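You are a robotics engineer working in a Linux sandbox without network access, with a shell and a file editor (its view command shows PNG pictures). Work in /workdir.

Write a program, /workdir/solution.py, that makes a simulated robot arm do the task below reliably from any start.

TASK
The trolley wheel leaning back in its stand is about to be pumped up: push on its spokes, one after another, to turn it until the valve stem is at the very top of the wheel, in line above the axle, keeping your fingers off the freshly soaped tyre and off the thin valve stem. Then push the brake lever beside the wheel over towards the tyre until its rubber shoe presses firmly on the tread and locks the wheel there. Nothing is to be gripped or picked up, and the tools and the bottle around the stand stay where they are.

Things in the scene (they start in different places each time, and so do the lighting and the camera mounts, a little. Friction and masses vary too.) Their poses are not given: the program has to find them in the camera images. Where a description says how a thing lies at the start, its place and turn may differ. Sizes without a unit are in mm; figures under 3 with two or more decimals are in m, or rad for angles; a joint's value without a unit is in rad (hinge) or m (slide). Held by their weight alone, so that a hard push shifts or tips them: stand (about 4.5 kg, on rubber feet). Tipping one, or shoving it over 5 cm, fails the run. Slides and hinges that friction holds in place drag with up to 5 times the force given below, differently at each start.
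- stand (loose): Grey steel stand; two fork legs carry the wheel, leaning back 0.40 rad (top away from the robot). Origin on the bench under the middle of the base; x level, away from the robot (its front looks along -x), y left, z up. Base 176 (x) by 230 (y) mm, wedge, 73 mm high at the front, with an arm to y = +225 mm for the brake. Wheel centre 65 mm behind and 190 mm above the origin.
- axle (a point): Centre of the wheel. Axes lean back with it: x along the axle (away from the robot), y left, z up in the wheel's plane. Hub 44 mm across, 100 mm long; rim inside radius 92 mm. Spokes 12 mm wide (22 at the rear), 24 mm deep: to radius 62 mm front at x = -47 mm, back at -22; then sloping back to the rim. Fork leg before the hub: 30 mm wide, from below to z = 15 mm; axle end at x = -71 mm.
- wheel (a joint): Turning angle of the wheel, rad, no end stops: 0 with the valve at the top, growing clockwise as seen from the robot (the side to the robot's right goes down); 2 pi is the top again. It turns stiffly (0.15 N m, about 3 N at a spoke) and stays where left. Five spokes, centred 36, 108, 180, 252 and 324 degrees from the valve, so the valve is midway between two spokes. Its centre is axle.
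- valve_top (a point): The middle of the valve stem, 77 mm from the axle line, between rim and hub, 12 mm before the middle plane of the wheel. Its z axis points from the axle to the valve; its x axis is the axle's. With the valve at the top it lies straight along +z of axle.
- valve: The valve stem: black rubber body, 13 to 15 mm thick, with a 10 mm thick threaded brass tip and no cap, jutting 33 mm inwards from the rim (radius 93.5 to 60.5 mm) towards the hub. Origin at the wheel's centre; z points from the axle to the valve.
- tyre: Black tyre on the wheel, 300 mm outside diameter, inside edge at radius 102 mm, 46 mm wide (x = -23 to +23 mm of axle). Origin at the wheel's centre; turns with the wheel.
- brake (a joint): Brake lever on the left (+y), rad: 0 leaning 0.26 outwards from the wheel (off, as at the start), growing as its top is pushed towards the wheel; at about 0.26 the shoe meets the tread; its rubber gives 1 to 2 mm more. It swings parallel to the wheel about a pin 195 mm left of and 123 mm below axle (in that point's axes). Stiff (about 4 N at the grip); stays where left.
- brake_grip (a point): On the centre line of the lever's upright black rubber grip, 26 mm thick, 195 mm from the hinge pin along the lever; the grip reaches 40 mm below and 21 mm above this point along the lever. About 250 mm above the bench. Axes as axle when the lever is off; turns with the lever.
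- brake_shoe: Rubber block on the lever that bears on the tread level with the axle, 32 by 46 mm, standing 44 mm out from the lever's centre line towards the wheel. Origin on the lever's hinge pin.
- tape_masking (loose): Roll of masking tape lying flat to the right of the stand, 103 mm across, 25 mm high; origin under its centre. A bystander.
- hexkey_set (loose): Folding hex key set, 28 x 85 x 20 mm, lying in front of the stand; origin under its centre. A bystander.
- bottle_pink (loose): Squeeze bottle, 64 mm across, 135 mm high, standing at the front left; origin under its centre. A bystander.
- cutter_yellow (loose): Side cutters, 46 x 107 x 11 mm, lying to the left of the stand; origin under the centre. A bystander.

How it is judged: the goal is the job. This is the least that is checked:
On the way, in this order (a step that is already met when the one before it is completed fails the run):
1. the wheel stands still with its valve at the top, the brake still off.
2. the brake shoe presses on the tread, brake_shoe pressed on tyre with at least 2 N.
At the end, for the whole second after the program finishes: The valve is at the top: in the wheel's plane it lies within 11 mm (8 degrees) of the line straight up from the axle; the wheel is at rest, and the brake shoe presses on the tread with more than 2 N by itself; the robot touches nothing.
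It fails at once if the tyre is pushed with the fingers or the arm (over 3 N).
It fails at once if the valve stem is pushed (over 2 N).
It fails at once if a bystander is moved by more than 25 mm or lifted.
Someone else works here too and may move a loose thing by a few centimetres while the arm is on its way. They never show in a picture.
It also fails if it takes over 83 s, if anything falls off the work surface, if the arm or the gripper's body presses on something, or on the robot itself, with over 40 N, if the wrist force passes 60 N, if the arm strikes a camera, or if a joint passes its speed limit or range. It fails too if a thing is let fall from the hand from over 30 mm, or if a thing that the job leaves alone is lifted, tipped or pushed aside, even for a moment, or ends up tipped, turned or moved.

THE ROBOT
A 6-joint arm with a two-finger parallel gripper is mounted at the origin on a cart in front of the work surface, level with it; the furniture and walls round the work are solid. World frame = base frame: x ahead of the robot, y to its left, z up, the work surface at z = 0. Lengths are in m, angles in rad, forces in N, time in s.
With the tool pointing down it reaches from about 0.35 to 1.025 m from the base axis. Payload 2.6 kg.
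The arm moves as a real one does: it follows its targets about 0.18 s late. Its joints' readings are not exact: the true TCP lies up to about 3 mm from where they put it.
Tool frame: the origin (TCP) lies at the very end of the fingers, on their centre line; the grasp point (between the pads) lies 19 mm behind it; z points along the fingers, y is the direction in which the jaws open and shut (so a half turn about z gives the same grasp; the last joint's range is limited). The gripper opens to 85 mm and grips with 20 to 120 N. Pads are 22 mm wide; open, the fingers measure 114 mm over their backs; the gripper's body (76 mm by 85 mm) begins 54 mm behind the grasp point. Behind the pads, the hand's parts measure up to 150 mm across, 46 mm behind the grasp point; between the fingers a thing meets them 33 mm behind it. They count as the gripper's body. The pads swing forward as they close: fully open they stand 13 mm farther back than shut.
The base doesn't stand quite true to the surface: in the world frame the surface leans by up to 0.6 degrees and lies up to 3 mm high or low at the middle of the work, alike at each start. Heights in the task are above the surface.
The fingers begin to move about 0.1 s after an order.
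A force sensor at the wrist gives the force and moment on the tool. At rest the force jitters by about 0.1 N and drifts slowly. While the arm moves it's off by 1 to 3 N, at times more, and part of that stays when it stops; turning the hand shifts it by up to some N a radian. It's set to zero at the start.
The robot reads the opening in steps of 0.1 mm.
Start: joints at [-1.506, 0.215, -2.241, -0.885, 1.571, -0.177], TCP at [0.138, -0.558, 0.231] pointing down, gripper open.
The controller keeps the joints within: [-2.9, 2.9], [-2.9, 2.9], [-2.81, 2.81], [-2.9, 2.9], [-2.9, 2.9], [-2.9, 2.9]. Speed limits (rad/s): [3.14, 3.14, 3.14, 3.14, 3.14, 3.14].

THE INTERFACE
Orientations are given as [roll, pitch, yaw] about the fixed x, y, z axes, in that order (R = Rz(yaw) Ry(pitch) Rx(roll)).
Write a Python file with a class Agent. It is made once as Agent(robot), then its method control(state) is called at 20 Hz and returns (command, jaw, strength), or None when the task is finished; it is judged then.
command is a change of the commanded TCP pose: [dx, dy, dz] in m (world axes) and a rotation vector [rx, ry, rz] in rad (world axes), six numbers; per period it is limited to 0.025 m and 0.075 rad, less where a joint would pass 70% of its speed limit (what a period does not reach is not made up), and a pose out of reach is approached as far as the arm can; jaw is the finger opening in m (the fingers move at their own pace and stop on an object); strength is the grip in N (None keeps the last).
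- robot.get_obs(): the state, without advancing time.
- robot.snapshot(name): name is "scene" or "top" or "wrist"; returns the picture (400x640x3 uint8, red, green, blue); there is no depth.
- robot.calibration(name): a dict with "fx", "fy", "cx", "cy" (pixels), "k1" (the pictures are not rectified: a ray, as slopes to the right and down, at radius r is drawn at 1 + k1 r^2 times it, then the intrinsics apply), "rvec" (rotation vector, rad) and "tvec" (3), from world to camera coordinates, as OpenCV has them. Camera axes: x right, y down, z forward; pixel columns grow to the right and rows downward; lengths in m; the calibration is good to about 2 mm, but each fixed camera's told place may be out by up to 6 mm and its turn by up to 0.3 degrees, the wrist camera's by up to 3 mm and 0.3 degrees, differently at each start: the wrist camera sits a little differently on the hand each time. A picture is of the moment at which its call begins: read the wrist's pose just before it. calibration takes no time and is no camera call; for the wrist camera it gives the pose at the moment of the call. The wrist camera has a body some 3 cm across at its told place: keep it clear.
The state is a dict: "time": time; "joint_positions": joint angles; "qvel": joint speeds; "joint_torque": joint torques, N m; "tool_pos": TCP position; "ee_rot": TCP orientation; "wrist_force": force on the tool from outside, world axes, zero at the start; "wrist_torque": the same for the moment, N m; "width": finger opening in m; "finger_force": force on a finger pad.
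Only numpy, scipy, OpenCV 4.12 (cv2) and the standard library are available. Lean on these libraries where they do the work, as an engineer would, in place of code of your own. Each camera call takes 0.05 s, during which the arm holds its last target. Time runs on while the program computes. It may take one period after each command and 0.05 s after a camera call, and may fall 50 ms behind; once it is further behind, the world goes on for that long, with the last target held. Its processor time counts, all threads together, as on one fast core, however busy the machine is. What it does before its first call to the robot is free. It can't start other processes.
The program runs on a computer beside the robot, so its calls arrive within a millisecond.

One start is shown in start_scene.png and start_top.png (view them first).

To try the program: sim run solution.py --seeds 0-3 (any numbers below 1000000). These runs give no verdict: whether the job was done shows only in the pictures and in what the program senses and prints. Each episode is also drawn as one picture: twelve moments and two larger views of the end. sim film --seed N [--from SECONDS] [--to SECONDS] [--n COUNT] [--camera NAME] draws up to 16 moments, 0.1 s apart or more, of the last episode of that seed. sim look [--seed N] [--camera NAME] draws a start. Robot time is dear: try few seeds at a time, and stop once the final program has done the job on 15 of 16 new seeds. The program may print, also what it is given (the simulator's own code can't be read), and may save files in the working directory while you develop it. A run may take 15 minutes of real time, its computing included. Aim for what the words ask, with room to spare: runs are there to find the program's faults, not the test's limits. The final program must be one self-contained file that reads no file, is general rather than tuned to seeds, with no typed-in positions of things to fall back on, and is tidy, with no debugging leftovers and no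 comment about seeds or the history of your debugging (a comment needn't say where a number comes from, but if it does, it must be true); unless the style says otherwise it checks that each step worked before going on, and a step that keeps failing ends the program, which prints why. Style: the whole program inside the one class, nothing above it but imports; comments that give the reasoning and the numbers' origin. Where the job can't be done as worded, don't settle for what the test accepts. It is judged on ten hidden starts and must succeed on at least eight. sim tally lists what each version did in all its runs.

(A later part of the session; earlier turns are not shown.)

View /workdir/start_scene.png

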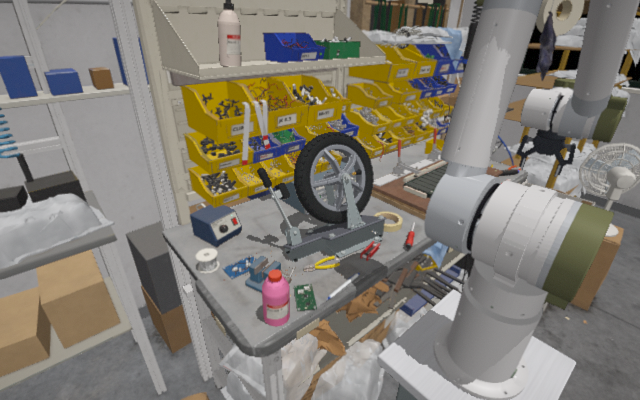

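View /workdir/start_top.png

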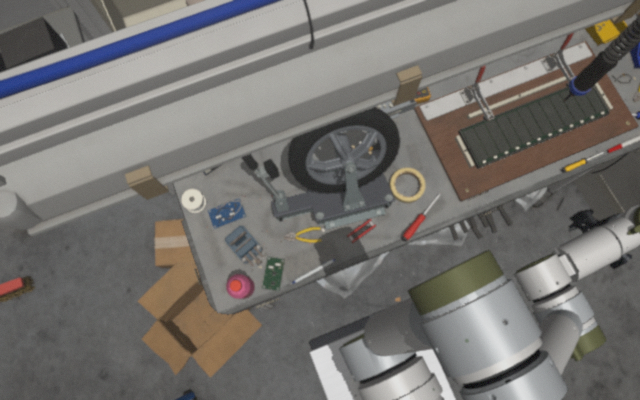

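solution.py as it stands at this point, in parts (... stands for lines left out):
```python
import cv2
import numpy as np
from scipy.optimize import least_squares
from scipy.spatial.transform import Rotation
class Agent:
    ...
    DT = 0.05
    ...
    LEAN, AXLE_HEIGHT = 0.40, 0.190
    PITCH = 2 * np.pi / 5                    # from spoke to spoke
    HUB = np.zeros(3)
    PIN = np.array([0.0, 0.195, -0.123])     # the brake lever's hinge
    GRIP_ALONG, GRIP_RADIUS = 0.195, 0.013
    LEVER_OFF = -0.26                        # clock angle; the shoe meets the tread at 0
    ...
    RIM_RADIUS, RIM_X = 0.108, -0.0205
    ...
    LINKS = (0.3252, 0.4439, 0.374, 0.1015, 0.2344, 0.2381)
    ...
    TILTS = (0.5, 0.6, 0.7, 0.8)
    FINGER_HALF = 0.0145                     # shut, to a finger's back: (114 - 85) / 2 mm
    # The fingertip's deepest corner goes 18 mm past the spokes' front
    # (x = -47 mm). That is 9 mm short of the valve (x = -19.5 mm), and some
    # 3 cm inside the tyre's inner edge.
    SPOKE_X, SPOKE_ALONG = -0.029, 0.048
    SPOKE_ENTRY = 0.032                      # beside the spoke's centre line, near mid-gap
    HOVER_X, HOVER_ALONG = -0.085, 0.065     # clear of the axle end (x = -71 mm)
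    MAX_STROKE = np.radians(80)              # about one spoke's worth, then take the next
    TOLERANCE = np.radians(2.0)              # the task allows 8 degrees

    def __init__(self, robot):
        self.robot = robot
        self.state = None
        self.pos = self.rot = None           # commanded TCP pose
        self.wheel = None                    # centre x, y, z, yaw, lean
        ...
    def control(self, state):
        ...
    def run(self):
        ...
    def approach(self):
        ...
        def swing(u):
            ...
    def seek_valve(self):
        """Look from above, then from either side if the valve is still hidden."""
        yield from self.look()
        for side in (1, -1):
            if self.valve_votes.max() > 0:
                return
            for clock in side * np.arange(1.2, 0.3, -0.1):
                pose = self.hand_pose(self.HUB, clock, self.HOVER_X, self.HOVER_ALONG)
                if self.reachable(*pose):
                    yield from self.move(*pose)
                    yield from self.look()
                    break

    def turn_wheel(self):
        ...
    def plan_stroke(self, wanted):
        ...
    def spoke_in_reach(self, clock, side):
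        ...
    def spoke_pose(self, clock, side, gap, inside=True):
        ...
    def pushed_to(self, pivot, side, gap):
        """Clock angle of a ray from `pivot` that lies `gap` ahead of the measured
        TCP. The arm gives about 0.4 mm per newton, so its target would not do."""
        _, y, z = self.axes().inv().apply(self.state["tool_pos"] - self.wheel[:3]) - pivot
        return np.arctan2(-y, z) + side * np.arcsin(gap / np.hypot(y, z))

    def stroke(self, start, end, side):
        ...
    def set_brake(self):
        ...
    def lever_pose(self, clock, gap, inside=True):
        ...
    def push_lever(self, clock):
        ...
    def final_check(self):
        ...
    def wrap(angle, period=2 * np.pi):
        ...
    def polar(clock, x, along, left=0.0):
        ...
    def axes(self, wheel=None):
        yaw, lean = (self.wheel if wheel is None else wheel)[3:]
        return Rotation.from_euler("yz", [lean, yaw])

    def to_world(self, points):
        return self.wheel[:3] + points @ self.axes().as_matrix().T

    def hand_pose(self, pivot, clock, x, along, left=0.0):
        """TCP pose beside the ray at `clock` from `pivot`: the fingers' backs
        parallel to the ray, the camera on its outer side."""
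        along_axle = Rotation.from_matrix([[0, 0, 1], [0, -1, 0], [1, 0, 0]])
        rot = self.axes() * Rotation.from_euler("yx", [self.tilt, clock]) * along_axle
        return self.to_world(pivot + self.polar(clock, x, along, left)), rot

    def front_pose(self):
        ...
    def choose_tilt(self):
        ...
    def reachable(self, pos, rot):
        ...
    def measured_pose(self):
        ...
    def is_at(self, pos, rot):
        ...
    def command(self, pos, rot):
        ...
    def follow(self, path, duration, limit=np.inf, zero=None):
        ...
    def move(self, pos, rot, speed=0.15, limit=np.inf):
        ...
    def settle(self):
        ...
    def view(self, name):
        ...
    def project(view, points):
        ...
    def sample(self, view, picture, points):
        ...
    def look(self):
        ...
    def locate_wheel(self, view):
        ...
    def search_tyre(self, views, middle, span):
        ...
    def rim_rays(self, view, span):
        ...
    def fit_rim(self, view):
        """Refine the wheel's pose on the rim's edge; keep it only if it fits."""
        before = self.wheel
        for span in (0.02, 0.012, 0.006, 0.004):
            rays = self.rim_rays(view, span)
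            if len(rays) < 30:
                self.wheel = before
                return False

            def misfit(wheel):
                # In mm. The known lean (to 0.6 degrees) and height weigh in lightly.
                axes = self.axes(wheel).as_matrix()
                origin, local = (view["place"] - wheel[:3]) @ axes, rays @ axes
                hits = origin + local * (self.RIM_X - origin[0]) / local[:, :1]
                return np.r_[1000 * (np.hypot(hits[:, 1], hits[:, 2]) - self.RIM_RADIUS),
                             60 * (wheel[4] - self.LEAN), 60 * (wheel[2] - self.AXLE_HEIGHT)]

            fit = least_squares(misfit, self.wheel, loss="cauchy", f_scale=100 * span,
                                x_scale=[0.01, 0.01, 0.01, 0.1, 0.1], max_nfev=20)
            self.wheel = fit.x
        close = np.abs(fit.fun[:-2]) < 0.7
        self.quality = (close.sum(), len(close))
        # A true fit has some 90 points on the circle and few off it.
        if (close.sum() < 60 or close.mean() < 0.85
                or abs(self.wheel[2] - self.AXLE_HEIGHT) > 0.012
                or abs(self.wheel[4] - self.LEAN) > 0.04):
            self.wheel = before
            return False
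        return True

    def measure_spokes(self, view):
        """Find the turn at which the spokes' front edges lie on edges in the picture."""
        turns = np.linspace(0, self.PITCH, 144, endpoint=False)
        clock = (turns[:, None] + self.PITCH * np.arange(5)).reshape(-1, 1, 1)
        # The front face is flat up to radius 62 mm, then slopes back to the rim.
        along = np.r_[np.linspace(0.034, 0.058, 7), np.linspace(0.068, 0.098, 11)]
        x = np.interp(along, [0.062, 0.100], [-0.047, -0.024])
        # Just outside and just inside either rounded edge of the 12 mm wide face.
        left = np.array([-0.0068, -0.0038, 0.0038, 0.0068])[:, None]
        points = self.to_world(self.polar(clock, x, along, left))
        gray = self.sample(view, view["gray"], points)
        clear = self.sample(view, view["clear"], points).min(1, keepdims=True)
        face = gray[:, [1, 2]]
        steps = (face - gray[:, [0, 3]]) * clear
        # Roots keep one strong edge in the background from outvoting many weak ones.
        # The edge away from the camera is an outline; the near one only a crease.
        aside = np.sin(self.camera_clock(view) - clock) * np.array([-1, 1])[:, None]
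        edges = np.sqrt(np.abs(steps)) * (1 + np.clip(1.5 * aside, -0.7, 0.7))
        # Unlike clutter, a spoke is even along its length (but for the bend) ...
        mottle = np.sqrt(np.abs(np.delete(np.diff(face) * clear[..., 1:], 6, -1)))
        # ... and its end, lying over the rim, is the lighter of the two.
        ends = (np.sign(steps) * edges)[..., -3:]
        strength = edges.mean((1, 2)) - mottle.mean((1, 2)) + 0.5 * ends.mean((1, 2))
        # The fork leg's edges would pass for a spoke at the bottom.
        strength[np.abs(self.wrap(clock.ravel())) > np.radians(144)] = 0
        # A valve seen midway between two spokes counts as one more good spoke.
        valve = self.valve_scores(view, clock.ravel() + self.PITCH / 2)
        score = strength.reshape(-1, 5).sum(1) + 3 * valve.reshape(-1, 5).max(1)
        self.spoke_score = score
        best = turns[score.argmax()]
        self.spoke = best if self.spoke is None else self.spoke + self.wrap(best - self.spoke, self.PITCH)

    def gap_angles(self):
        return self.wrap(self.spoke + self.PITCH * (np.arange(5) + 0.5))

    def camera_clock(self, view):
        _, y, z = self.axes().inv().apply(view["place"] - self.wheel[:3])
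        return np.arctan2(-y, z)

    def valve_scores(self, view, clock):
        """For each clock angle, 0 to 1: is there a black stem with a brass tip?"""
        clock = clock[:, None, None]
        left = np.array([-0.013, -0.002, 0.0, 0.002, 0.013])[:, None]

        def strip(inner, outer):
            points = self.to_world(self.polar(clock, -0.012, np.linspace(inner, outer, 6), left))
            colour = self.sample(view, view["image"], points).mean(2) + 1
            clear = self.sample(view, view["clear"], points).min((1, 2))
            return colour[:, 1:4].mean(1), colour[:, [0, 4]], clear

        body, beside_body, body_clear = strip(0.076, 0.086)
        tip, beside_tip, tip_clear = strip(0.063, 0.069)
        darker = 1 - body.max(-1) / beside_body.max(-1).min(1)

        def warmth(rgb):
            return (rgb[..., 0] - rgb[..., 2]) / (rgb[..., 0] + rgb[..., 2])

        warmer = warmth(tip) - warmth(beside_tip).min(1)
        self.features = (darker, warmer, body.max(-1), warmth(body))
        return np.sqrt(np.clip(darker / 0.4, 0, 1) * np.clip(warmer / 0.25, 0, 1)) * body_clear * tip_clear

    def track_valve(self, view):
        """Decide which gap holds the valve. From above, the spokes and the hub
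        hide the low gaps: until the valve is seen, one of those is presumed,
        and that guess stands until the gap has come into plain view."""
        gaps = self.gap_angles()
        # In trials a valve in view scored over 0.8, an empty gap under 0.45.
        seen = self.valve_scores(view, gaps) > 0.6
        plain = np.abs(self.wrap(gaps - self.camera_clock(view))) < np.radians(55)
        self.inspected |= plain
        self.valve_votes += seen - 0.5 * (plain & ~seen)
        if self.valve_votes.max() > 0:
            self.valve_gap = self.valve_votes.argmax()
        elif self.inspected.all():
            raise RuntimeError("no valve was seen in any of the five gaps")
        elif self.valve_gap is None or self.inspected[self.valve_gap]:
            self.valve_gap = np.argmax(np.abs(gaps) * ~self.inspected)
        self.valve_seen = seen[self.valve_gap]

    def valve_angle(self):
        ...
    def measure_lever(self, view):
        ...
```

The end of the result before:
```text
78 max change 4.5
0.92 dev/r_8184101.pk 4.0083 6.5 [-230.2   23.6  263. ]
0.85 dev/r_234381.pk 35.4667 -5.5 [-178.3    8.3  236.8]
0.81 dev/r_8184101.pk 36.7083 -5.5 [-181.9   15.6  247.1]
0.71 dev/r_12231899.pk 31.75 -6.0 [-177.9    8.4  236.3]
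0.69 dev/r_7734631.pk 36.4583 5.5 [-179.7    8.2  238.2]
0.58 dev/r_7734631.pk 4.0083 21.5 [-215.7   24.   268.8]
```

```bash
cd /workdir; cat > dev/t8.py <<'E'
import sys,pickle,glob,time,numpy as np,cv2,itertools
sys.path.insert(0,'/workdir')
from solution import Agent
class Rb:
    def calibration(s,n): return s.d['cal']
    def snapshot(s,n): return s.d['im']
D=[];r=Rb();a=Agent(r)
for f in sorted(glob.glob('dev/r_*.pk')):
    log,pics=pickle.load(open(f,'rb'))
    for p in [p for p in pics if 'wheel' in p]:
        r.d=p;v=a.view('wrist');a.wheel=p['wheel']
        cam=a.axes().inv().apply(v['place']-a.wheel[:3])
        if not(cam[1]>.12 and cam[2]>.22): D.append((v,p))
def score(view,wa,wv,we,wm,o,i,wx):
    s=a;turns=np.linspace(0,s.PITCH,144,endpoint=False);clock=(turns[:,None]+s.PITCH*np.arange(5)).reshape(-1,1,1)
    along=np.r_[np.linspace(0.034,0.058,7),np.linspace(0.068,0.098,11)];x=np.interp(along,[.062,.1],[-.047,-.024])+wx
    left=np.array([-o,-i,i,o])[:,None]
    P=s.to_world(s.polar(clock,x,along,left));g=s.sample(view,view['gray'],P);cl=s.sample(view,view['clear'],P).min(1,keepdims=True)
    face=g[:,[1,2]];st=(face-g[:,[0,3]])*cl
    aside=np.sin(s.camera_clock(view)-clock)*np.array([-1,1])[:,None]
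    e0=np.sqrt(abs(st));e=e0*(1+np.clip(wa*aside,-.7,.7))
    m=np.sqrt(abs(np.delete(np.diff(face)*cl[...,1:],6,-1)));en=(np.sign(st)*e0)[...,-3:]
    S=e.mean((1,2))-wm*m.mean((1,2))+we*en.mean((1,2));S[abs(s.wrap(clock.ravel()))>np.radians(144)]=0
    S=S.reshape(-1,5).sum(1)
    if wv: S=S+wv*s.valve_scores(view,clock.ravel()+s.PITCH/2).reshape(-1,5).max(1)
    return S
for par in [(0,0,.5,1,.0068,.0038,0),(0,3,.5,1,.0068,.0038,0),(.7,0,.5,1,.0068,.0038,0),(1.5,0,.5,1,.0068,.0038,0),(0,0,1,1,.0068,.0038,0),(0,0,.5,2,.0068,.0038,0),
  (0,0,.5,1,.0068,.0038,.001),(0,0,.5,1,.0068,.0038,.002),(.7,0,.5,1,.0068,.0038,.002),(1.5,0,.5,1,.0068,.0038,.002),(0,0,.5,1,.0068,.0038,.003),(0,0,.5,1,.0062,.003,0),(0,0,.5,1,.0075,.003,0),(0,0,.5,1,.0075,.003,.002),(.7,0,.5,1,.0075,.003,.002),(.7,3,.5,1,.0075,.003,.002),(.7,3,.5,1,.0075,.0038,.002)]:
    M=[];E=[]
    for v,p in D:
        a.wheel=p['wheel'];S=score(v,*par);k=int(round(p['spoke']/a.PITCH*144))%144;S=np.roll(S,72-k);S=S-np.median(S)
        o=S.copy();o[64:81]=-9;M.append(o.max()/S[64:81].max());E.append((S.argmax()-72)/2)
    print(par,np.sort(M)[-5:].round(2),np.mean(M).round(2),np.abs(E).max(),np.std(E).round(2))
E
python3 dev/t8.py
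```

```text
(0, 0, 0.5, 1, 0.0068, 0.0038, 0) [0.68 0.76 0.77 0.85 0.86] 0.45 0.0 0.0
(0, 3, 0.5, 1, 0.0068, 0.0038, 0) [0.59 0.64 0.72 0.75 0.76] 0.44 0.5 0.06
(0.7, 0, 0.5, 1, 0.0068, 0.0038, 0) [0.79 0.84 0.85 0.9  0.99] 0.47 0.5 0.18
(1.5, 0, 0.5, 1, 0.0068, 0.0038, 0) [0.82 0.83 0.84 0.86 1.09] 0.47 5.0 0.61
(0, 0, 1, 1, 0.0068, 0.0038, 0) [0.9  1.05 1.06 1.18 1.26] 0.48 5.5 1.23
(0, 0, 0.5, 2, 0.0068, 0.0038, 0) [0.67 0.76 0.77 0.77 0.82] 0.48 1.0 0.23
(0, 0, 0.5, 1, 0.0068, 0.0038, 0.001) [0.46 0.49 0.51 0.53 0.54] 0.36 1.0 0.4
(0, 0, 0.5, 1, 0.0068, 0.0038, 0.002) [0.51 0.53 0.55 0.56 0.6 ] 0.35 1.0 0.47
(0.7, 0, 0.5, 1, 0.0068, 0.0038, 0.002) [0.55 0.59 0.65 0.67 0.68] 0.38 1.5 0.57
(1.5, 0, 0.5, 1, 0.0068, 0.0038, 0.002) [0.57 0.6  0.67 0.69 0.7 ] 0.39 1.5 0.59
(0, 0, 0.5, 1, 0.0068, 0.0038, 0.003) [0.59 0.62 0.63 0.64 0.65] 0.36 2.0 0.63
(0, 0, 0.5, 1, 0.0062, 0.003, 0) [0.73 0.74 0.76 0.76 0.85] 0.43 1.5 0.52
(0, 0, 0.5, 1, 0.0075, 0.003, 0) [0.77 0.78 0.78 0.8  0.86] 0.44 1.0 0.32
(0, 0, 0.5, 1, 0.0075, 0.003, 0.002) [0.55 0.55 0.56 0.57 0.64] 0.36 1.0 0.58
(0.7, 0, 0.5, 1, 0.0075, 0.003, 0.002) [0.57 0.61 0.66 0.67 0.7 ] 0.39 1.5 0.69
(0.7, 3, 0.5, 1, 0.0075, 0.003, 0.002) [0.56 0.58 0.61 0.61 0.69] 0.39 1.5 0.68
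(0.7, 3, 0.5, 1, 0.0075, 0.0038, 0.002) [0.52 0.54 0.56 0.57 0.64] 0.38 1.0 0.57
```

```bash
cd /workdir; python3 - <<'E'
s=open('solution.py').read()
def sub(a,b):
    global s
    assert a in s,a
    s=s.replace(a,b)
sub('''        # The edge away from the camera is an outline; the near one only a crease.
        aside = np.sin(self.camera_clock(view) - clock) * np.array([-1, 1])[:, None]
        edges = np.sqrt(np.abs(steps)) * (1 + np.clip(1.5 * aside, -0.7, 0.7))
''','''        edges = np.sqrt(np.abs(steps))
''')
sub('''        # A valve seen midway between two spokes counts as one more good spoke.
        valve = self.valve_scores(view, clock.ravel() + self.PITCH / 2)
        score = strength.reshape(-1, 5).sum(1) + 3 * valve.reshape(-1, 5).max(1)
        self.spoke_score = score
        best = turns[score.argmax()]
        self.spoke = best if self.spoke is None else self.spoke + self.wrap(best - self.spoke, self.PITCH)
''','''        best = turns[strength.reshape(-1, 5).sum(1).argmax()]
        # The spokes are all alike, so spoke 0 is the one nearest to where it should be.
        if self.spoke is not None:
            best = self.spoke + self.wrap(best - self.spoke, self.PITCH)
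        self.spoke = best
''')
sub('''slopes back to the rim.
''','''slopes back to the rim.
        # Its edges are rounded and show about 1.5 mm behind it.
''')
sub("[-0.047, -0.024])","[-0.047, -0.024]) + 0.0015")
sub('''    def camera_clock(self, view):
        _, y, z = self.axes().inv().apply(view["place"] - self.wheel[:3])
        return np.arctan2(-y, z)

    def valve_scores(self, view, clock):
        """For each clock angle, 0 to 1: is there a black stem with a brass tip?"""
        clock = clock[:, None, None]
''','''    def valve_scores(self, view):
        """For each gap, 0 to 1: does it show a black stem with a brass tip?"""
        clock = self.gap_angles()[:, None, None]
        # Across the gap: beside the 15 mm stem, three places on it, beside it.
''')
sub("self.valve_scores(view, gaps)","self.valve_scores(view)")
sub('''        plain = np.abs(self.wrap(gaps - self.camera_clock(view))) < np.radians(55)''','''        _, y, z = self.to_axle(view["place"])
        plain = np.abs(self.wrap(gaps - np.arctan2(-y, z))) < np.radians(55)''')
sub('''self.axes().inv().apply(self.state["tool_pos"] - self.wheel[:3]) - pivot''','''self.to_axle(self.state["tool_pos"]) - pivot''')
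sub('''    def hand_pose(''','''    def to_axle(self, point):
        return self.axes().inv().apply(point - self.wheel[:3])

    def hand_pose(''')
sub('''        self.features = (darker, warmer, body.max(-1), warmth(body))
        return np.sqrt(np.clip(darker / 0.4, 0, 1) * np.clip(warmer / 0.25, 0, 1)) * body_clear * tip_clear
''','''        # Both must hold; the divisors are about the least a valve in plain view gave.
        both = np.sqrt(np.clip(darker / 0.4, 0, 1) * np.clip(warmer / 0.25, 0, 1))
        return both * body_clear * tip_clear
''')
sub("        self.quality = (close.sum(), len(close))\n","")
sub("TOLERANCE = np.radians(2.0) ","TOLERANCE = np.radians(2.2) ")
sub('''        view = yield from self.look()''','''        yield from self.look()''') if 'view = yield' in s else None
open('solution.py','w').write(s)
E
bash dev/mk.sh; cp dev/run.py dev/steep.py; echo '    TILTS=(0.75,)' >> dev/steep.py; sim run dev/steep.py --seeds 7-7;  sim run dev/run.py --seeds 8-11; cat solution.py
```

```text
seed 7: ran (27.71 s, 0.11 s of it while the program computed)
  peaks (forces smoothed over 0.04 s; joint_speed as a share of its limit): {'wrist_N': 5.39, 'joint_speed': 0.37}
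  printed:
    3.6 [ 0.5564 -0.1268  0.1896 -0.0698  0.4086] valve -175.0 [-0.5  0.   0.   0.  -0.5] c 20.5 20.5
    5.8 [ 0.5572 -0.1274  0.1906 -0.0642  0.4025] valve -175.5 [-1.  -0.5  0.   0.  -0.5] c 20.5 20.5
    9.1 [ 0.5566 -0.1274  0.1876 -0.0772  0.4113] valve -174.5 [-1.  -0.5  0.  -0.5 -1. ] c 20.5 20.5
    11.2 [ 0.557  -0.1269  0.1893 -0.0697  0.4088] valve -175.0 [-1.5 -0.5  0.  -0.5 -1.5] c 20.5 20.5
    16.4 [ 0.5572 -0.1276  0.1906 -0.0656  0.4029] valve -119.0 [-2.  -0.5  0.  -0.5 -2. ] c 20.5 20.5
       stroke 5 -> 63 True Fmax 6.6
    18.7 [ 0.5569 -0.1269  0.1888 -0.072   0.4103] valve -119.0 [-2.  -0.5  0.  -1.  -2.5] c 18.7 20.5
    24.1 [ 0.5571 -0.1273  0.1903 -0.0649  0.4058] valve -60.0 [-2.  -0.5  0.  -1.5 -3. ] c 18.7 20.5
       stroke -11 -> 48 True Fmax 5.7
    Stopped at 26.4 s: no valve was seen in any of the five gaps
    id 11884116 [-1.51 -0.21 -2.72 -2.72  0.96 -0.85] [-0.07  0.93 -2.24 -0.76  2.57 -0.1 ]
seed 7 drawn, picture: /workdir/pics/film_20_7.png
1 run
seed 8: ran (41.58 s, 0.12 s of it while the program computed)
  peaks (forces smoothed over 0.04 s; joint_speed as a share of its limit): {'wrist_N': 13.43, 'joint_speed': 0.26}
  printed:
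    3.7 [ 0.6024 -0.0642  0.1882  0.1221  0.4092] valve 161.0 [ 0.   0.   0.  -0.5 -0.5] c 20.5 20.5
    5.8 [ 0.6032 -0.0641  0.1894  0.1291  0.4078] valve 16.5 [-0.5  0.   0.  -0.5  0.5] c 20.5 20.5
    6.8 [ 0.6031 -0.0638  0.1891  0.1284  0.4086] valve 160.5 [-1.   0.   0.  -0.5  0. ] c 20.5 20.5
    12.0 [ 0.6026 -0.0639  0.1877  0.1235  0.4105] valve 109.0 [-1.5  0.   0.  -0.5 -0.5] c 20.5 20.5
       stroke 52 -> -1 True Fmax 14.0
    17.0 [ 0.6026 -0.0648  0.1868  0.1197  0.4074] valve 61.5 [-2.   0.   0.  -0.5 -1. ] c 20.5 21.1
       stroke 1 -> -47 True Fmax 13.8
    19.2 [ 0.6029 -0.0637  0.1883  0.1262  0.4104] valve 61.5 [-2.5  1.   0.  -0.5 -1. ] c 20.5 20.5
    25.3 [ 0.6026 -0.0647  0.1868  0.1189  0.4093] valve 0.0 [-3.   2.   0.  -0.5 -1. ] c 20.5 20.5
       stroke 25 -> -36 True Fmax 13.4
    26.8 [ 0.6025 -0.0641  0.1878  0.1216  0.4111] valve 0.5 [-3.   3.   0.  -0.5 -1. ] c 20.5 20.7
       lever -0.236
       push True drag 4.4 Fmax 12.2
    40.2 [ 0.6025 -0.0641  0.1878  0.1214  0.4112] valve 0.0 [-3.   4.   0.  -0.5 -1. ] c 20.5 20.7
       lever 0.008
    Done: brake set, valve +0.0 degrees from the top.
    id 14315678 [-1.51 -0.12 -2.67 -2.77  1.35 -1.  ] [ 0.3   0.96 -2.24 -0.84  2.6   0.04]
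seed 9: ran (28.57 s, 0.12 s of it while the program computed)
  peaks (forces smoothed over 0.04 s; joint_speed as a share of its limit): {'wrist_N': 12.51, 'joint_speed': 0.28}
  printed:
    3.7 [ 0.6094 -0.1008  0.1887  0.1211  0.404 ] valve 148.0 [ 0.   0.   0.   0.  -0.5] c 20.5 20.5
    5.8 [ 0.6089 -0.1005  0.1879  0.122   0.4034] valve 147.5 [-0.5  0.   0.   0.  -0.5] c 20.5 20.5
    8.7 [ 0.6096 -0.1004  0.1884  0.1191  0.407 ] valve 148.5 [-0.5  0.   0.  -0.5 -1. ] c 20.5 20.5
    11.1 [ 0.609  -0.1006  0.1881  0.123   0.4043] valve 147.5 [-1.   0.   0.  -0.5 -1.5] c 20.5 20.5
    16.8 [ 0.6095 -0.1004  0.1885  0.121   0.406 ] valve 78.0 [-1.5  0.   0.  -0.5 -2. ] c 20.5 20.5
       stroke 39 -> -34 True Fmax 12.8
    19.0 [ 0.609  -0.1006  0.1881  0.1225  0.4048] valve 77.5 [-2.   1.   0.  -0.5 -2. ] c 20.5 19.2
    25.7 [ 0.6095 -0.1004  0.1885  0.1208  0.406 ] valve 0.5 [-2.5  2.   0.  -0.5 -2. ] c 20.5 19.2
       stroke 42 -> -36 True Fmax 13.4
    27.2 [ 0.6094 -0.1008  0.1886  0.1212  0.4038] valve 0.0 [-2.5  3.   0.  -0.5 -2. ] c 20.5 19.0
    Stopped at 27.2 s: the brake lever's grip cannot be made out
    id 14715804 [-1.51 -0.08 -2.66 -2.77  1.56 -0.94] [-0.3   0.89 -2.24 -0.83  2.61 -0.04]
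seed 10: ran (37.58 s, 0.12 s of it while the program computed)
  peaks (forces smoothed over 0.04 s; joint_speed as a share of its limit): {'wrist_N': 15.28, 'joint_speed': 0.24}
  printed:
    3.7 [ 0.6013 -0.0981  0.1861 -0.0351  0.4074] valve -176.0 [-0.5  0.   0.   0.  -0.5] c 20.5 20.5
    5.8 [ 0.6034 -0.0975  0.1895 -0.0331  0.4009] valve 111.5 [-1.   1.   0.   0.  -0.5] c 20.5 20.5
    7.9 [ 0.6017 -0.0978  0.1858 -0.0342  0.4079] valve 112.0 [-1.5  1.   0.   0.  -1. ] c 20.5 20.5
    13.1 [ 0.6011 -0.1009  0.1844 -0.0396  0.4113] valve 54.5 [-2.   1.   0.   0.  -1.5] c 20.5 20.5
       stroke 4 -> -52 True Fmax 16.9
    15.3 [ 0.6021 -0.0973  0.1866 -0.0328  0.4063] valve 54.5 [-2.5  2.   0.   0.  -1.5] c 20.5 22.4
    21.2 [ 0.6012 -0.1     0.1844 -0.0386  0.4111] valve -0.5 [-3.   3.   0.   0.  -1.5] c 20.5 22.4
       stroke 18 -> -36 True Fmax 16.0
    22.7 [ 0.6017 -0.098   0.1858 -0.0345  0.4083] valve -0.5 [-3.   4.   0.   0.  -1.5] c 20.5 23.0
       lever -0.234
       push True drag 4.9 Fmax 11.9
    36.2 [ 0.6017 -0.0981  0.1857 -0.0355  0.4082] valve 0.0 [-3.   5.   0.   0.  -1.5] c 20.5 23.0
       lever 0.000
    Done: brake set, valve +0.0 degrees from the top.
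    id 3197130 [-1.51 -0.11 -2.68 -2.76  1.28 -0.94] [ 0.25  0.99 -2.24 -0.84  2.58  0.25]
seed 11: ran (37.13 s, 0.13 s of it while the program computed)
  peaks (forces smoothed over 0.04 s; joint_speed as a share of its limit): {'wrist_N': 18.3, 'joint_speed': 0.31}
  printed:
    3.7 [ 0.5731 -0.1248  0.1861  0.0539  0.4092] valve 179.5 [ 0.   0.   0.  -0.5 -0.5] c 20.5 20.5
    5.8 [ 0.5735 -0.1211  0.1871  0.0586  0.4081] valve 108.0 [ 1.   0.   0.  -0.5 -1. ] c 20.5 20.5
    7.9 [ 0.5734 -0.1244  0.1858  0.0533  0.4069] valve 107.5 [ 1.   0.   0.  -1.  -1.5] c 20.5 20.5
    12.6 [ 0.5739 -0.1261  0.1865  0.051   0.4076] valve 67.5 [ 1.   0.   0.  -1.5 -2. ] c 20.5 20.5
       stroke -0 -> -41 True Fmax 18.9
    14.8 [ 0.5732 -0.1226  0.186   0.0552  0.4087] valve 67.5 [ 2.   0.   0.  -1.5 -2.5] c 20.5 20.7
    21.2 [ 0.5739 -0.1259  0.1864  0.0515  0.4069] valve -1.0 [ 3.   0.   0.  -1.5 -3. ] c 20.5 20.7
       stroke 32 -> -36 True Fmax 18.6
    22.7 [ 0.5732 -0.1245  0.186   0.053   0.4084] valve -1.0 [ 4.   0.   0.  -1.5 -3. ] c 20.5 21.8
       lever -0.238
       push True drag 4.8 Fmax 12.7
    35.7 [ 0.5732 -0.1245  0.1859  0.053   0.4093] valve -1.0 [ 5.   0.   0.  -1.5 -3. ] c 20.5 21.8
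       lever 0.004
    Done: brake set, valve -1.0 degrees from the top.
    id 13712070 [-1.51 -0.14 -2.72 -2.78  1.37 -0.96] [ 0.2   0.94 -2.24 -0.84  2.61 -0.03]
seed 8 drawn, picture: /workdir/pics/film_24_8.png
seed 9 drawn, picture: /workdir/pics/film_24_9.png
seed 10 drawn, picture: /workdir/pics/film_24_10.png
seed 11 drawn, picture: /workdir/pics/film_24_11.png
4 run
import cv2
import numpy as np
from scipy.optimize import least_squares
from scipy.spatial.transform import Rotation


class Agent:
    """Turns the wheel's valve to the top by its spokes, then sets the brake.

    The shut fingers serve as one pusher. The fixed cameras find the wheel
    roughly; the wrist camera measures it afresh before and after every push.

    Most geometry is in the axle's axes (x along the axle away from the robot,
    y left, z up the wheel). A "clock" angle is a turn about that x axis:
    0 is up, positive is clockwise as the robot sees it. Units: m, rad, N, s.
    """

    DT = 0.05

    # Wheel and brake, from the task's description.
    LEAN, AXLE_HEIGHT = 0.40, 0.190
    PITCH = 2 * np.pi / 5                    # from spoke to spoke
    HUB = np.zeros(3)
    PIN = np.array([0.0, 0.195, -0.123])     # the brake lever's hinge
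    GRIP_ALONG, GRIP_RADIUS = 0.195, 0.013
    LEVER_OFF = -0.26                        # clock angle; the shoe meets the tread at 0
    # The grey rim's outer edge against the tyre, measured in wrist pictures.
    RIM_RADIUS, RIM_X = 0.108, -0.0205

    # Arm: shoulder height, upper arm, forearm, sideways offset, wrist link and
    # wrist to TCP, fitted to its joint and TCP readings.
    LINKS = (0.3252, 0.4439, 0.374, 0.1015, 0.2344, 0.2381)

    # So near the base, joint 4 cannot point the hand straight along the axle.
    # It points more steeply by one of these, tilted in the plane of the pushed
    # part, so that the finger's back still lies flat against it.
    TILTS = (0.5, 0.6, 0.7, 0.8)
    FINGER_HALF = 0.0145                     # shut, to a finger's back: (114 - 85) / 2 mm

    # The fingertip's deepest corner goes 18 mm past the spokes' front
    # (x = -47 mm). That is 9 mm short of the valve (x = -19.5 mm), and some
    # 3 cm inside the tyre's inner edge.
    SPOKE_X, SPOKE_ALONG = -0.029, 0.048
    SPOKE_ENTRY = 0.032                      # beside the spoke's centre line, near mid-gap
    HOVER_X, HOVER_ALONG = -0.085, 0.065     # clear of the axle end (x = -71 mm)
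    MAX_STROKE = np.radians(80)              # about one spoke's worth, then take the next
    TOLERANCE = np.radians(2.2)              # the task allows 8 degrees

    def __init__(self, robot):
        self.robot = robot
        self.state = None
        self.pos = self.rot = None           # commanded TCP pose
        self.wheel = None                    # centre x, y, z, yaw, lean
        self.tilt = self.TILTS[0]
        self.spoke = None                    # clock angle of spoke 0, followed as it turns
        self.valve_gap = None                # gap k lies clockwise of spoke k
        self.valve_votes = np.zeros(5)
        self.valve_seen = False              # in the latest picture
        self.inspected = np.zeros(5, bool)   # gaps that have been in plain view
        # Per direction: TCP to spoke's centre line in a push (finger + half a spoke).
        self.contact = {1: self.FINGER_HALF + 0.006, -1: self.FINGER_HALF + 0.006}
        self.lever_drag = []                 # forces felt over the lever's free travel
        self.progress = 0.0                  # how far along its path the last motion got
        self.script = self.run()

    def control(self, state):
        self.state = state
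        command = next(self.script, None)
        return None if command is None else (command, 0.0, 60.0)

    # ------------------------------------------------------------------ the job

    def run(self):
        try:
            yield from self.approach()
            yield from self.seek_valve()
            yield from self.turn_wheel()
            yield from self.set_brake()
            self.final_check()
        except RuntimeError as reason:
            print(f"Stopped at {self.state['time']:.1f} s: {reason}")

    def approach(self):
        """Find the wheel in the fixed cameras and swing round to face it."""
        self.pos, self.rot = self.measured_pose()
        views = [self.view("scene"), self.view("top")]
        # Anywhere in reach ahead of the robot, facing it.
        score, self.wheel = self.search_tyre(views, [0.65, 0.0, 0.0], [0.25, 0.40, 0.6])
        if score < 0.5:
            raise RuntimeError("no wheel found in the fixed cameras")
        self.choose_tilt()
        # Stop 10 cm short of the tyre: the stand may be moved while the arm is on its way.
        goal, goal_rot = self.hand_pose(self.HUB, 0.0, -0.125, 0.125)
        start, start_rot = self.pos, self.rot
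        ends = [np.array([np.arctan2(p[1], p[0]), np.hypot(p[0], p[1]), p[2]])
                for p in (start, goal)]
        turn = (goal_rot * start_rot.inv()).as_rotvec()

        def swing(u):
            # An arc about the base, arched over whatever lies on the bench.
            azimuth, radius, z = ends[0] + u * (ends[1] - ends[0])
            pos = [radius * np.cos(azimuth), radius * np.sin(azimuth), z + 0.3 * u * (1 - u)]
            return np.array(pos), Rotation.from_rotvec(u * turn) * start_rot

        yield from self.follow(swing, 3.0)

    def seek_valve(self):
        """Look from above, then from either side if the valve is still hidden."""
        yield from self.look()
        for side in (1, -1):
            if self.valve_votes.max() > 0:
                return
            for clock in side * np.arange(1.2, 0.3, -0.1):
                pose = self.hand_pose(self.HUB, clock, self.HOVER_X, self.HOVER_ALONG)
                if self.reachable(*pose):
                    yield from self.move(*pose)
                    yield from self.look()
                    break

    def turn_wheel(self):
        """Push spoke after spoke until the valve is seen at the top."""
        blocked = 0
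        while True:
            # The brake needs up to 20 s of the 83.
            if self.state["time"] > 60:
                raise RuntimeError("the valve would not come to the top in time")
            error = self.valve_angle()
            if abs(error) < self.TOLERANCE:
                if self.is_at(*self.front_pose()) and self.valve_seen:
                    return
                yield from self.move(*self.front_pose())
                yield from self.look()
                continue
            start, end, side = self.plan_stroke(-error)
            hover = self.spoke_pose(start, side, self.SPOKE_ENTRY, inside=False)
            if not self.is_at(*hover):
                # Go in only on a picture taken from right above the gap.
                yield from self.move(*hover)
                yield from self.look()
                continue
            if (yield from self.stroke(start, end, side)):
                continue
            blocked += 1
            if blocked == 3:
                raise RuntimeError("the finger keeps being blocked at the spokes")

    def plan_stroke(self, wanted):
        """Choose the spoke that can be pushed furthest: (from, to, direction)."""
        side = 1 if wanted > 0 else -1
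        travel = abs(wanted) / np.ceil(abs(wanted) / self.MAX_STROKE)
        best = None
        for start in self.wrap(self.spoke + self.PITCH * np.arange(5)):
            reached = 0.0
            for step in np.linspace(0, travel, 9):
                if not self.spoke_in_reach(start + side * step, side):
                    break
                reached = step
            # Among equals, stay where the arm is least folded: a little right of the top.
            merit = reached - 0.05 * abs(start + side * reached / 2 - 0.3)
            if reached > 0 and (best is None or merit > best[0]):
                best = (merit, start, start + side * reached, side)
        if best is None:
            raise RuntimeError("no spoke is within the arm's reach")
        return best[1:]

    def spoke_in_reach(self, clock, side):
        # The finger trails the spoke by up to 0.6 rad; it keeps some 4 cm
        # from the fork leg at the bottom.
        if max(abs(clock), abs(clock - 0.6 * side)) > np.radians(105):
            return False
        return all(self.reachable(*self.spoke_pose(clock, side, self.SPOKE_ENTRY, inside))
                   for inside in (True, False))

    def spoke_pose(self, clock, side, gap, inside=True):
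        """The hand `gap` behind the spoke at `clock`, ready to push towards `side`."""
        if not inside:
            return self.hand_pose(self.HUB, clock, self.HOVER_X, self.HOVER_ALONG, side * gap)
< truncated lines 270-417 >
...e(*pose) for pose in poses)
                    and all(self.spoke_in_reach(clock, side)
                            for clock in np.radians([-5, 20, 45, 70]) for side in (1, -1))):
                return

    def reachable(self, pos, rot):
        """Whether joints 3, 4 and 5, the ones that run out here, stay inside their range."""
        shoulder, upper, fore, offset, link, hand = self.LINKS
        tool = rot.apply([0, 0, 1])
        wrist = pos - hand * tool
        base = np.arctan2(wrist[1], wrist[0]) - np.arcsin(offset / np.hypot(*wrist[:2]))
        ahead = np.array([np.cos(base), np.sin(base), 0])
        pitch = np.arctan2(-tool[2], tool @ ahead)
        out = wrist @ ahead - link * np.sin(pitch)
        up = wrist[2] - link * np.cos(pitch) - shoulder
        bend = (out ** 2 + up ** 2 - upper ** 2 - fore ** 2) / (2 * upper * fore)
        if abs(bend) >= 1:
            return False
        elbow = np.arccos(bend)
        lift = np.arctan2(out, up) - np.arctan2(fore * np.sin(elbow), upper + fore * bend)
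        swivel = np.arccos(tool @ np.cross(ahead, [0, 0, 1]))
        # Joint 5 is kept well off pi, where the wrist is singular.
        return elbow < 2.81 - 0.03 and abs(pitch - lift - elbow) < 2.9 - 0.08 and swivel < 2.7

    # ------------------------------------------------------------------ motion

    def measured_pose(self):
        return np.array(self.state["tool_pos"]), Rotation.from_euler("xyz", self.state["ee_rot"])

    def is_at(self, pos, rot):
        return np.linalg.norm(pos - self.pos) < 0.008 and (rot * self.rot.inv()).magnitude() < 0.08

    def command(self, pos, rot):
        step = np.r_[pos - self.pos, (rot * self.rot.inv()).as_rotvec()]
        self.pos, self.rot = pos, rot
        return step

    def follow(self, path, duration, limit=np.inf, zero=None):
        """Ease along path(0..1). False if the force changes by more than `limit`."""
        zero = self.state["wrist_force"].copy() if zero is None else zero
        for u in np.linspace(0, 1, int(duration / self.DT) + 2)[1:]:
            self.progress = u * u * (3 - 2 * u)
            yield self.command(*path(self.progress))
            if np.linalg.norm(self.state["wrist_force"] - zero) > limit:
                return False
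        return True

    def move(self, pos, rot, speed=0.15, limit=np.inf):
        """A straight move. Its mean turning rate, 0.8 rad/s, keeps the peak
        under the 1.5 rad/s that a command may ask for."""
        start, start_rot = self.pos, self.rot
        turn = (rot * start_rot.inv()).as_rotvec()
        duration = 0.2 + max(np.linalg.norm(pos - start) / speed, np.linalg.norm(turn) / 0.8)
        return (yield from self.follow(
            lambda u: (start + u * (pos - start), Rotation.from_rotvec(u * turn) * start_rot),
            duration, limit))

    def settle(self):
        """Wait out the arm's 0.18 s lag, and until its joints are still."""
        for tick in range(20):
            yield np.zeros(6)
            if tick >= 5 and np.abs(self.state["qvel"]).max() < 0.015:
                return

    # ------------------------------------------------------------------ vision

    def view(self, name):
        """A picture with its camera; the fingers are masked in the wrist's."""
        cal = self.robot.calibration(name)
        view = {
            "image": self.robot.snapshot(name).astype(np.float32),
            "K": np.array([[cal["fx"], 0, cal["cx"]], [0, cal["fy"], cal["cy"]], [0, 0, 1]]),
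            "k1": cal["k1"],
            "R": Rotation.from_rotvec(cal["rvec"]).as_matrix(),
            "t": np.asarray(cal["tvec"], float),
        }
        view["place"] = -view["R"].T @ view["t"]
        view["gray"] = view["image"].mean(2)
        view["clear"] = np.ones_like(view["gray"])
        if name == "wrist":
            # The shut hand's outline in pixels, read off a picture and widened
            # for the camera's mounting error.
            hand = [[280, 240], [375, 240], [385, 290], [610, 400], [45, 400], [270, 290]]
            cv2.fillPoly(view["clear"], [np.array(hand, np.int32)], 0.0)
        return view

    @staticmethod
    def project(view, points):
        # Written out: cv2.projectPoints is too slow for the tyre search.
        local = points @ view["R"].T + view["t"]
        slope = local[..., :2] / local[..., 2:]
        slope = slope * (1 + view["k1"] * (slope ** 2).sum(-1, keepdims=True))
        return slope * np.diag(view["K"])[:2] + view["K"][:2, 2]

    def sample(self, view, picture, points):
        """The picture's values at an array of world points; 0 outside it."""
        pixels = self.project(view, points).astype(np.float32).reshape(len(points), -1, 2)
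        values = cv2.remap(picture, pixels, None, cv2.INTER_LINEAR)
        return values.reshape(points.shape[:-1] + picture.shape[2:])

    def look(self):
        """Measure the stand's pose and the wheel's turn with the wrist camera."""
        for _ in range(3):
            yield from self.settle()
            # Commands are only changes, so their sum must be kept true. It starts
            # 5 mm out, as the arm sags below its target until it first moves.
            if np.linalg.norm(self.state["tool_pos"] - self.pos) > 0.004:
                self.pos, self.rot = self.measured_pose()
            view = self.view("wrist")
            if self.locate_wheel(view):
                self.measure_spokes(view)
                self.track_valve(view)
                self.choose_tilt()
                return
        raise RuntimeError("the wrist camera cannot make out the wheel's rim")

    def locate_wheel(self, view):
        if self.fit_rim(view):
            return True
        # The stand is not where it was: search a few centimetres round.
        _, self.wheel = self.search_tyre([view], self.wheel[[0, 1, 3]], [0.06, 0.06, 0.3])
        return self.fit_rim(view)

    def search_tyre(self, views, middle, span):
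        """Grid search in x, y and yaw for a black ring with lighter things
        inside and outside it. Returns (score up to 1, wheel pose)."""
        clock = np.linspace(0, 2 * np.pi, 20, endpoint=False)
        rings = self.polar(clock, [[-0.02], [-0.02], [0.0]], [[0.126], [0.09], [0.175]])
        # The tyre is drawn at about 30 to 50 of 255, the grey metal at over 80.
        black = [cv2.GaussianBlur((v["image"].max(2) < 60) * v["clear"], (0, 0), 1) for v in views]
        for step in ([0.015, 0.015, 0.2], [0.003, 0.003, 0.04]):
            xs, ys, yaws = (np.arange(m - s, m + s + d / 2, d)
                            for m, s, d in zip(middle, span, step))
            centres = np.stack(np.meshgrid(xs, ys, self.AXLE_HEIGHT), -1).reshape(-1, 3)
            scores = np.zeros((len(yaws), len(centres)))
            for row, yaw in zip(scores, yaws):
                axes = Rotation.from_euler("yz", [self.LEAN, yaw]).as_matrix()
                points = centres[:, None, None] + rings @ axes.T
                for view, mask in zip(views, black):
                    row += self.sample(view, mask, points).mean(2) @ [1, -0.6, -0.4] / len(views)
            i, j = np.unravel_index(scores.argmax(), scores.shape)
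            middle, span = [*centres[j, :2], yaws[i]], [0.021, 0.021, 0.2]
        return scores.max(), np.r_[centres[j], yaws[i], self.LEAN]

    def rim_rays(self, view, span):
        """Rays through the step from black tyre to grey rim, sought within
        `span` of where the present pose puts it."""
        step, window = 0.00025, 8
        clock = np.radians(np.arange(-180, 180, 3.0))
        radii = self.RIM_RADIUS + np.arange(span, -span, -step)
        points = self.to_world(self.polar(clock[:, None], self.RIM_X, radii))
        gray = self.sample(view, view["gray"], points)
        clear = self.sample(view, view["clear"], points) > 0.99
        rise = gray[:, window:] - gray[:, :-window]
        rise *= (gray[:, :-window] < 80) & clear[:, window:] & clear[:, :-window]
        found = []
        for k, i in enumerate(rise.argmax(1)):
            if rise[k, i] > 15 and 0 < i < rise.shape[1] - 1:
                ramp = np.maximum.accumulate(gray[k, i:i + window + 1])
                radius = np.interp((ramp[0] + ramp[-1]) / 2, ramp, radii[i:i + window + 1])
                found.append((clock[k], radius))
        clock, radii = np.reshape(found, (-1, 2)).T
        return self.to_world(self.polar(clock, self.RIM_X, radii)) - view["place"]

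    def fit_rim(self, view):
        """Refine the wheel's pose on the rim's edge; keep it only if it fits."""
        before = self.wheel
        for span in (0.02, 0.012, 0.006, 0.004):
            rays = self.rim_rays(view, span)
            if len(rays) < 30:
                self.wheel = before
                return False

            def misfit(wheel):
                # In mm. The known lean (to 0.6 degrees) and height weigh in lightly.
                axes = self.axes(wheel).as_matrix()
                origin, local = (view["place"] - wheel[:3]) @ axes, rays @ axes
                hits = origin + local * (self.RIM_X - origin[0]) / local[:, :1]
                return np.r_[1000 * (np.hypot(hits[:, 1], hits[:, 2]) - self.RIM_RADIUS),
                             60 * (wheel[4] - self.LEAN), 60 * (wheel[2] - self.AXLE_HEIGHT)]

            fit = least_squares(misfit, self.wheel, loss="cauchy", f_scale=100 * span,
                                x_scale=[0.01, 0.01, 0.01, 0.1, 0.1], max_nfev=20)
            self.wheel = fit.x
        close = np.abs(fit.fun[:-2]) < 0.7
        # A true fit has some 90 points on the circle and few off it.
        if (close.sum() < 60 or close.mean() < 0.85
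                or abs(self.wheel[2] - self.AXLE_HEIGHT) > 0.012
                or abs(self.wheel[4] - self.LEAN) > 0.04):
            self.wheel = before
            return False
        return True

    def measure_spokes(self, view):
        """Find the turn at which the spokes' front edges lie on edges in the picture."""
        turns = np.linspace(0, self.PITCH, 144, endpoint=False)
        clock = (turns[:, None] + self.PITCH * np.arange(5)).reshape(-1, 1, 1)
        # The front face is flat up to radius 62 mm, then slopes back to the rim.
        # Its edges are rounded and show about 1.5 mm behind it.
        along = np.r_[np.linspace(0.034, 0.058, 7), np.linspace(0.068, 0.098, 11)]
        x = np.interp(along, [0.062, 0.100], [-0.047, -0.024]) + 0.0015
        # Just outside and just inside either rounded edge of the 12 mm wide face.
        left = np.array([-0.0068, -0.0038, 0.0038, 0.0068])[:, None]
        points = self.to_world(self.polar(clock, x, along, left))
        gray = self.sample(view, view["gray"], points)
        clear = self.sample(view, view["clear"], points).min(1, keepdims=True)
        face = gray[:, [1, 2]]
        steps = (face - gray[:, [0, 3]]) * clear
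        # Roots keep one strong edge in the background from outvoting many weak ones.
        edges = np.sqrt(np.abs(steps))
        # Unlike clutter, a spoke is even along its length (but for the bend) ...
        mottle = np.sqrt(np.abs(np.delete(np.diff(face) * clear[..., 1:], 6, -1)))
        # ... and its end, lying over the rim, is the lighter of the two.
        ends = (np.sign(steps) * edges)[..., -3:]
        strength = edges.mean((1, 2)) - mottle.mean((1, 2)) + 0.5 * ends.mean((1, 2))
        # The fork leg's edges would pass for a spoke at the bottom.
        strength[np.abs(self.wrap(clock.ravel())) > np.radians(144)] = 0
        best = turns[strength.reshape(-1, 5).sum(1).argmax()]
        # The spokes are all alike, so spoke 0 is the one nearest to where it should be.
        if self.spoke is not None:
            best = self.spoke + self.wrap(best - self.spoke, self.PITCH)
        self.spoke = best

    def gap_angles(self):
        return self.wrap(self.spoke + self.PITCH * (np.arange(5) + 0.5))

    def valve_scores(self, view):
        """For each gap, 0 to 1: does it show a black stem with a brass tip?"""
        clock = self.gap_angles()[:, None, None]
        # Across the gap: beside the 15 mm stem, three places on it, beside it.
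        left = np.array([-0.013, -0.002, 0.0, 0.002, 0.013])[:, None]

        def strip(inner, outer):
            points = self.to_world(self.polar(clock, -0.012, np.linspace(inner, outer, 6), left))
            colour = self.sample(view, view["image"], points).mean(2) + 1
            clear = self.sample(view, view["clear"], points).min((1, 2))
            return colour[:, 1:4].mean(1), colour[:, [0, 4]], clear

        body, beside_body, body_clear = strip(0.076, 0.086)
        tip, beside_tip, tip_clear = strip(0.063, 0.069)
        darker = 1 - body.max(-1) / beside_body.max(-1).min(1)

        def warmth(rgb):
            return (rgb[..., 0] - rgb[..., 2]) / (rgb[..., 0] + rgb[..., 2])

        warmer = warmth(tip) - warmth(beside_tip).min(1)
        # Both must hold; the divisors are about the least a valve in plain view gave.
        both = np.sqrt(np.clip(darker / 0.4, 0, 1) * np.clip(warmer / 0.25, 0, 1))
        return both * body_clear * tip_clear

    def track_valve(self, view):
        """Decide which gap holds the valve. From above, the spokes and the hub
        hide the low gaps: until the valve is seen, one of those is presumed,
        and that guess stands until the gap has come into plain view."""
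        gaps = self.gap_angles()
        # In trials a valve in view scored over 0.8, an empty gap under 0.45.
        seen = self.valve_scores(view) > 0.6
        _, y, z = self.to_axle(view["place"])
        plain = np.abs(self.wrap(gaps - np.arctan2(-y, z))) < np.radians(55)
        self.inspected |= plain
        self.valve_votes += seen - 0.5 * (plain & ~seen)
        if self.valve_votes.max() > 0:
            self.valve_gap = self.valve_votes.argmax()
        elif self.inspected.all():
            raise RuntimeError("no valve was seen in any of the five gaps")
        elif self.valve_gap is None or self.inspected[self.valve_gap]:
            self.valve_gap = np.argmax(np.abs(gaps) * ~self.inspected)
        self.valve_seen = seen[self.valve_gap]

    def valve_angle(self):
        return self.gap_angles()[self.valve_gap]

    def measure_lever(self, view):
        """The lever's clock angle, by its black grip against lighter things."""
        clock = np.arange(self.LEVER_OFF - 0.1, 0.12, 0.004)
        along = self.GRIP_ALONG + np.linspace(-0.03, 0.01, 9)
        left = np.array([-0.017, -0.009, 0.0, 0.009, 0.017])[:, None]
        points = self.to_world(self.PIN + self.polar(clock[:, None, None], 0.0, along, left))
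        level = np.log(self.sample(view, view["gray"], points) + 10).mean(2)
        contrast = level[:, [0, 4]].mean(1) - level[:, 1:4].mean(1)
        top = contrast > 0.9 * contrast.max()
        if contrast.max() < 0.4:
            raise RuntimeError("the brake lever's grip cannot be made out")
        return clock[top].mean()
```

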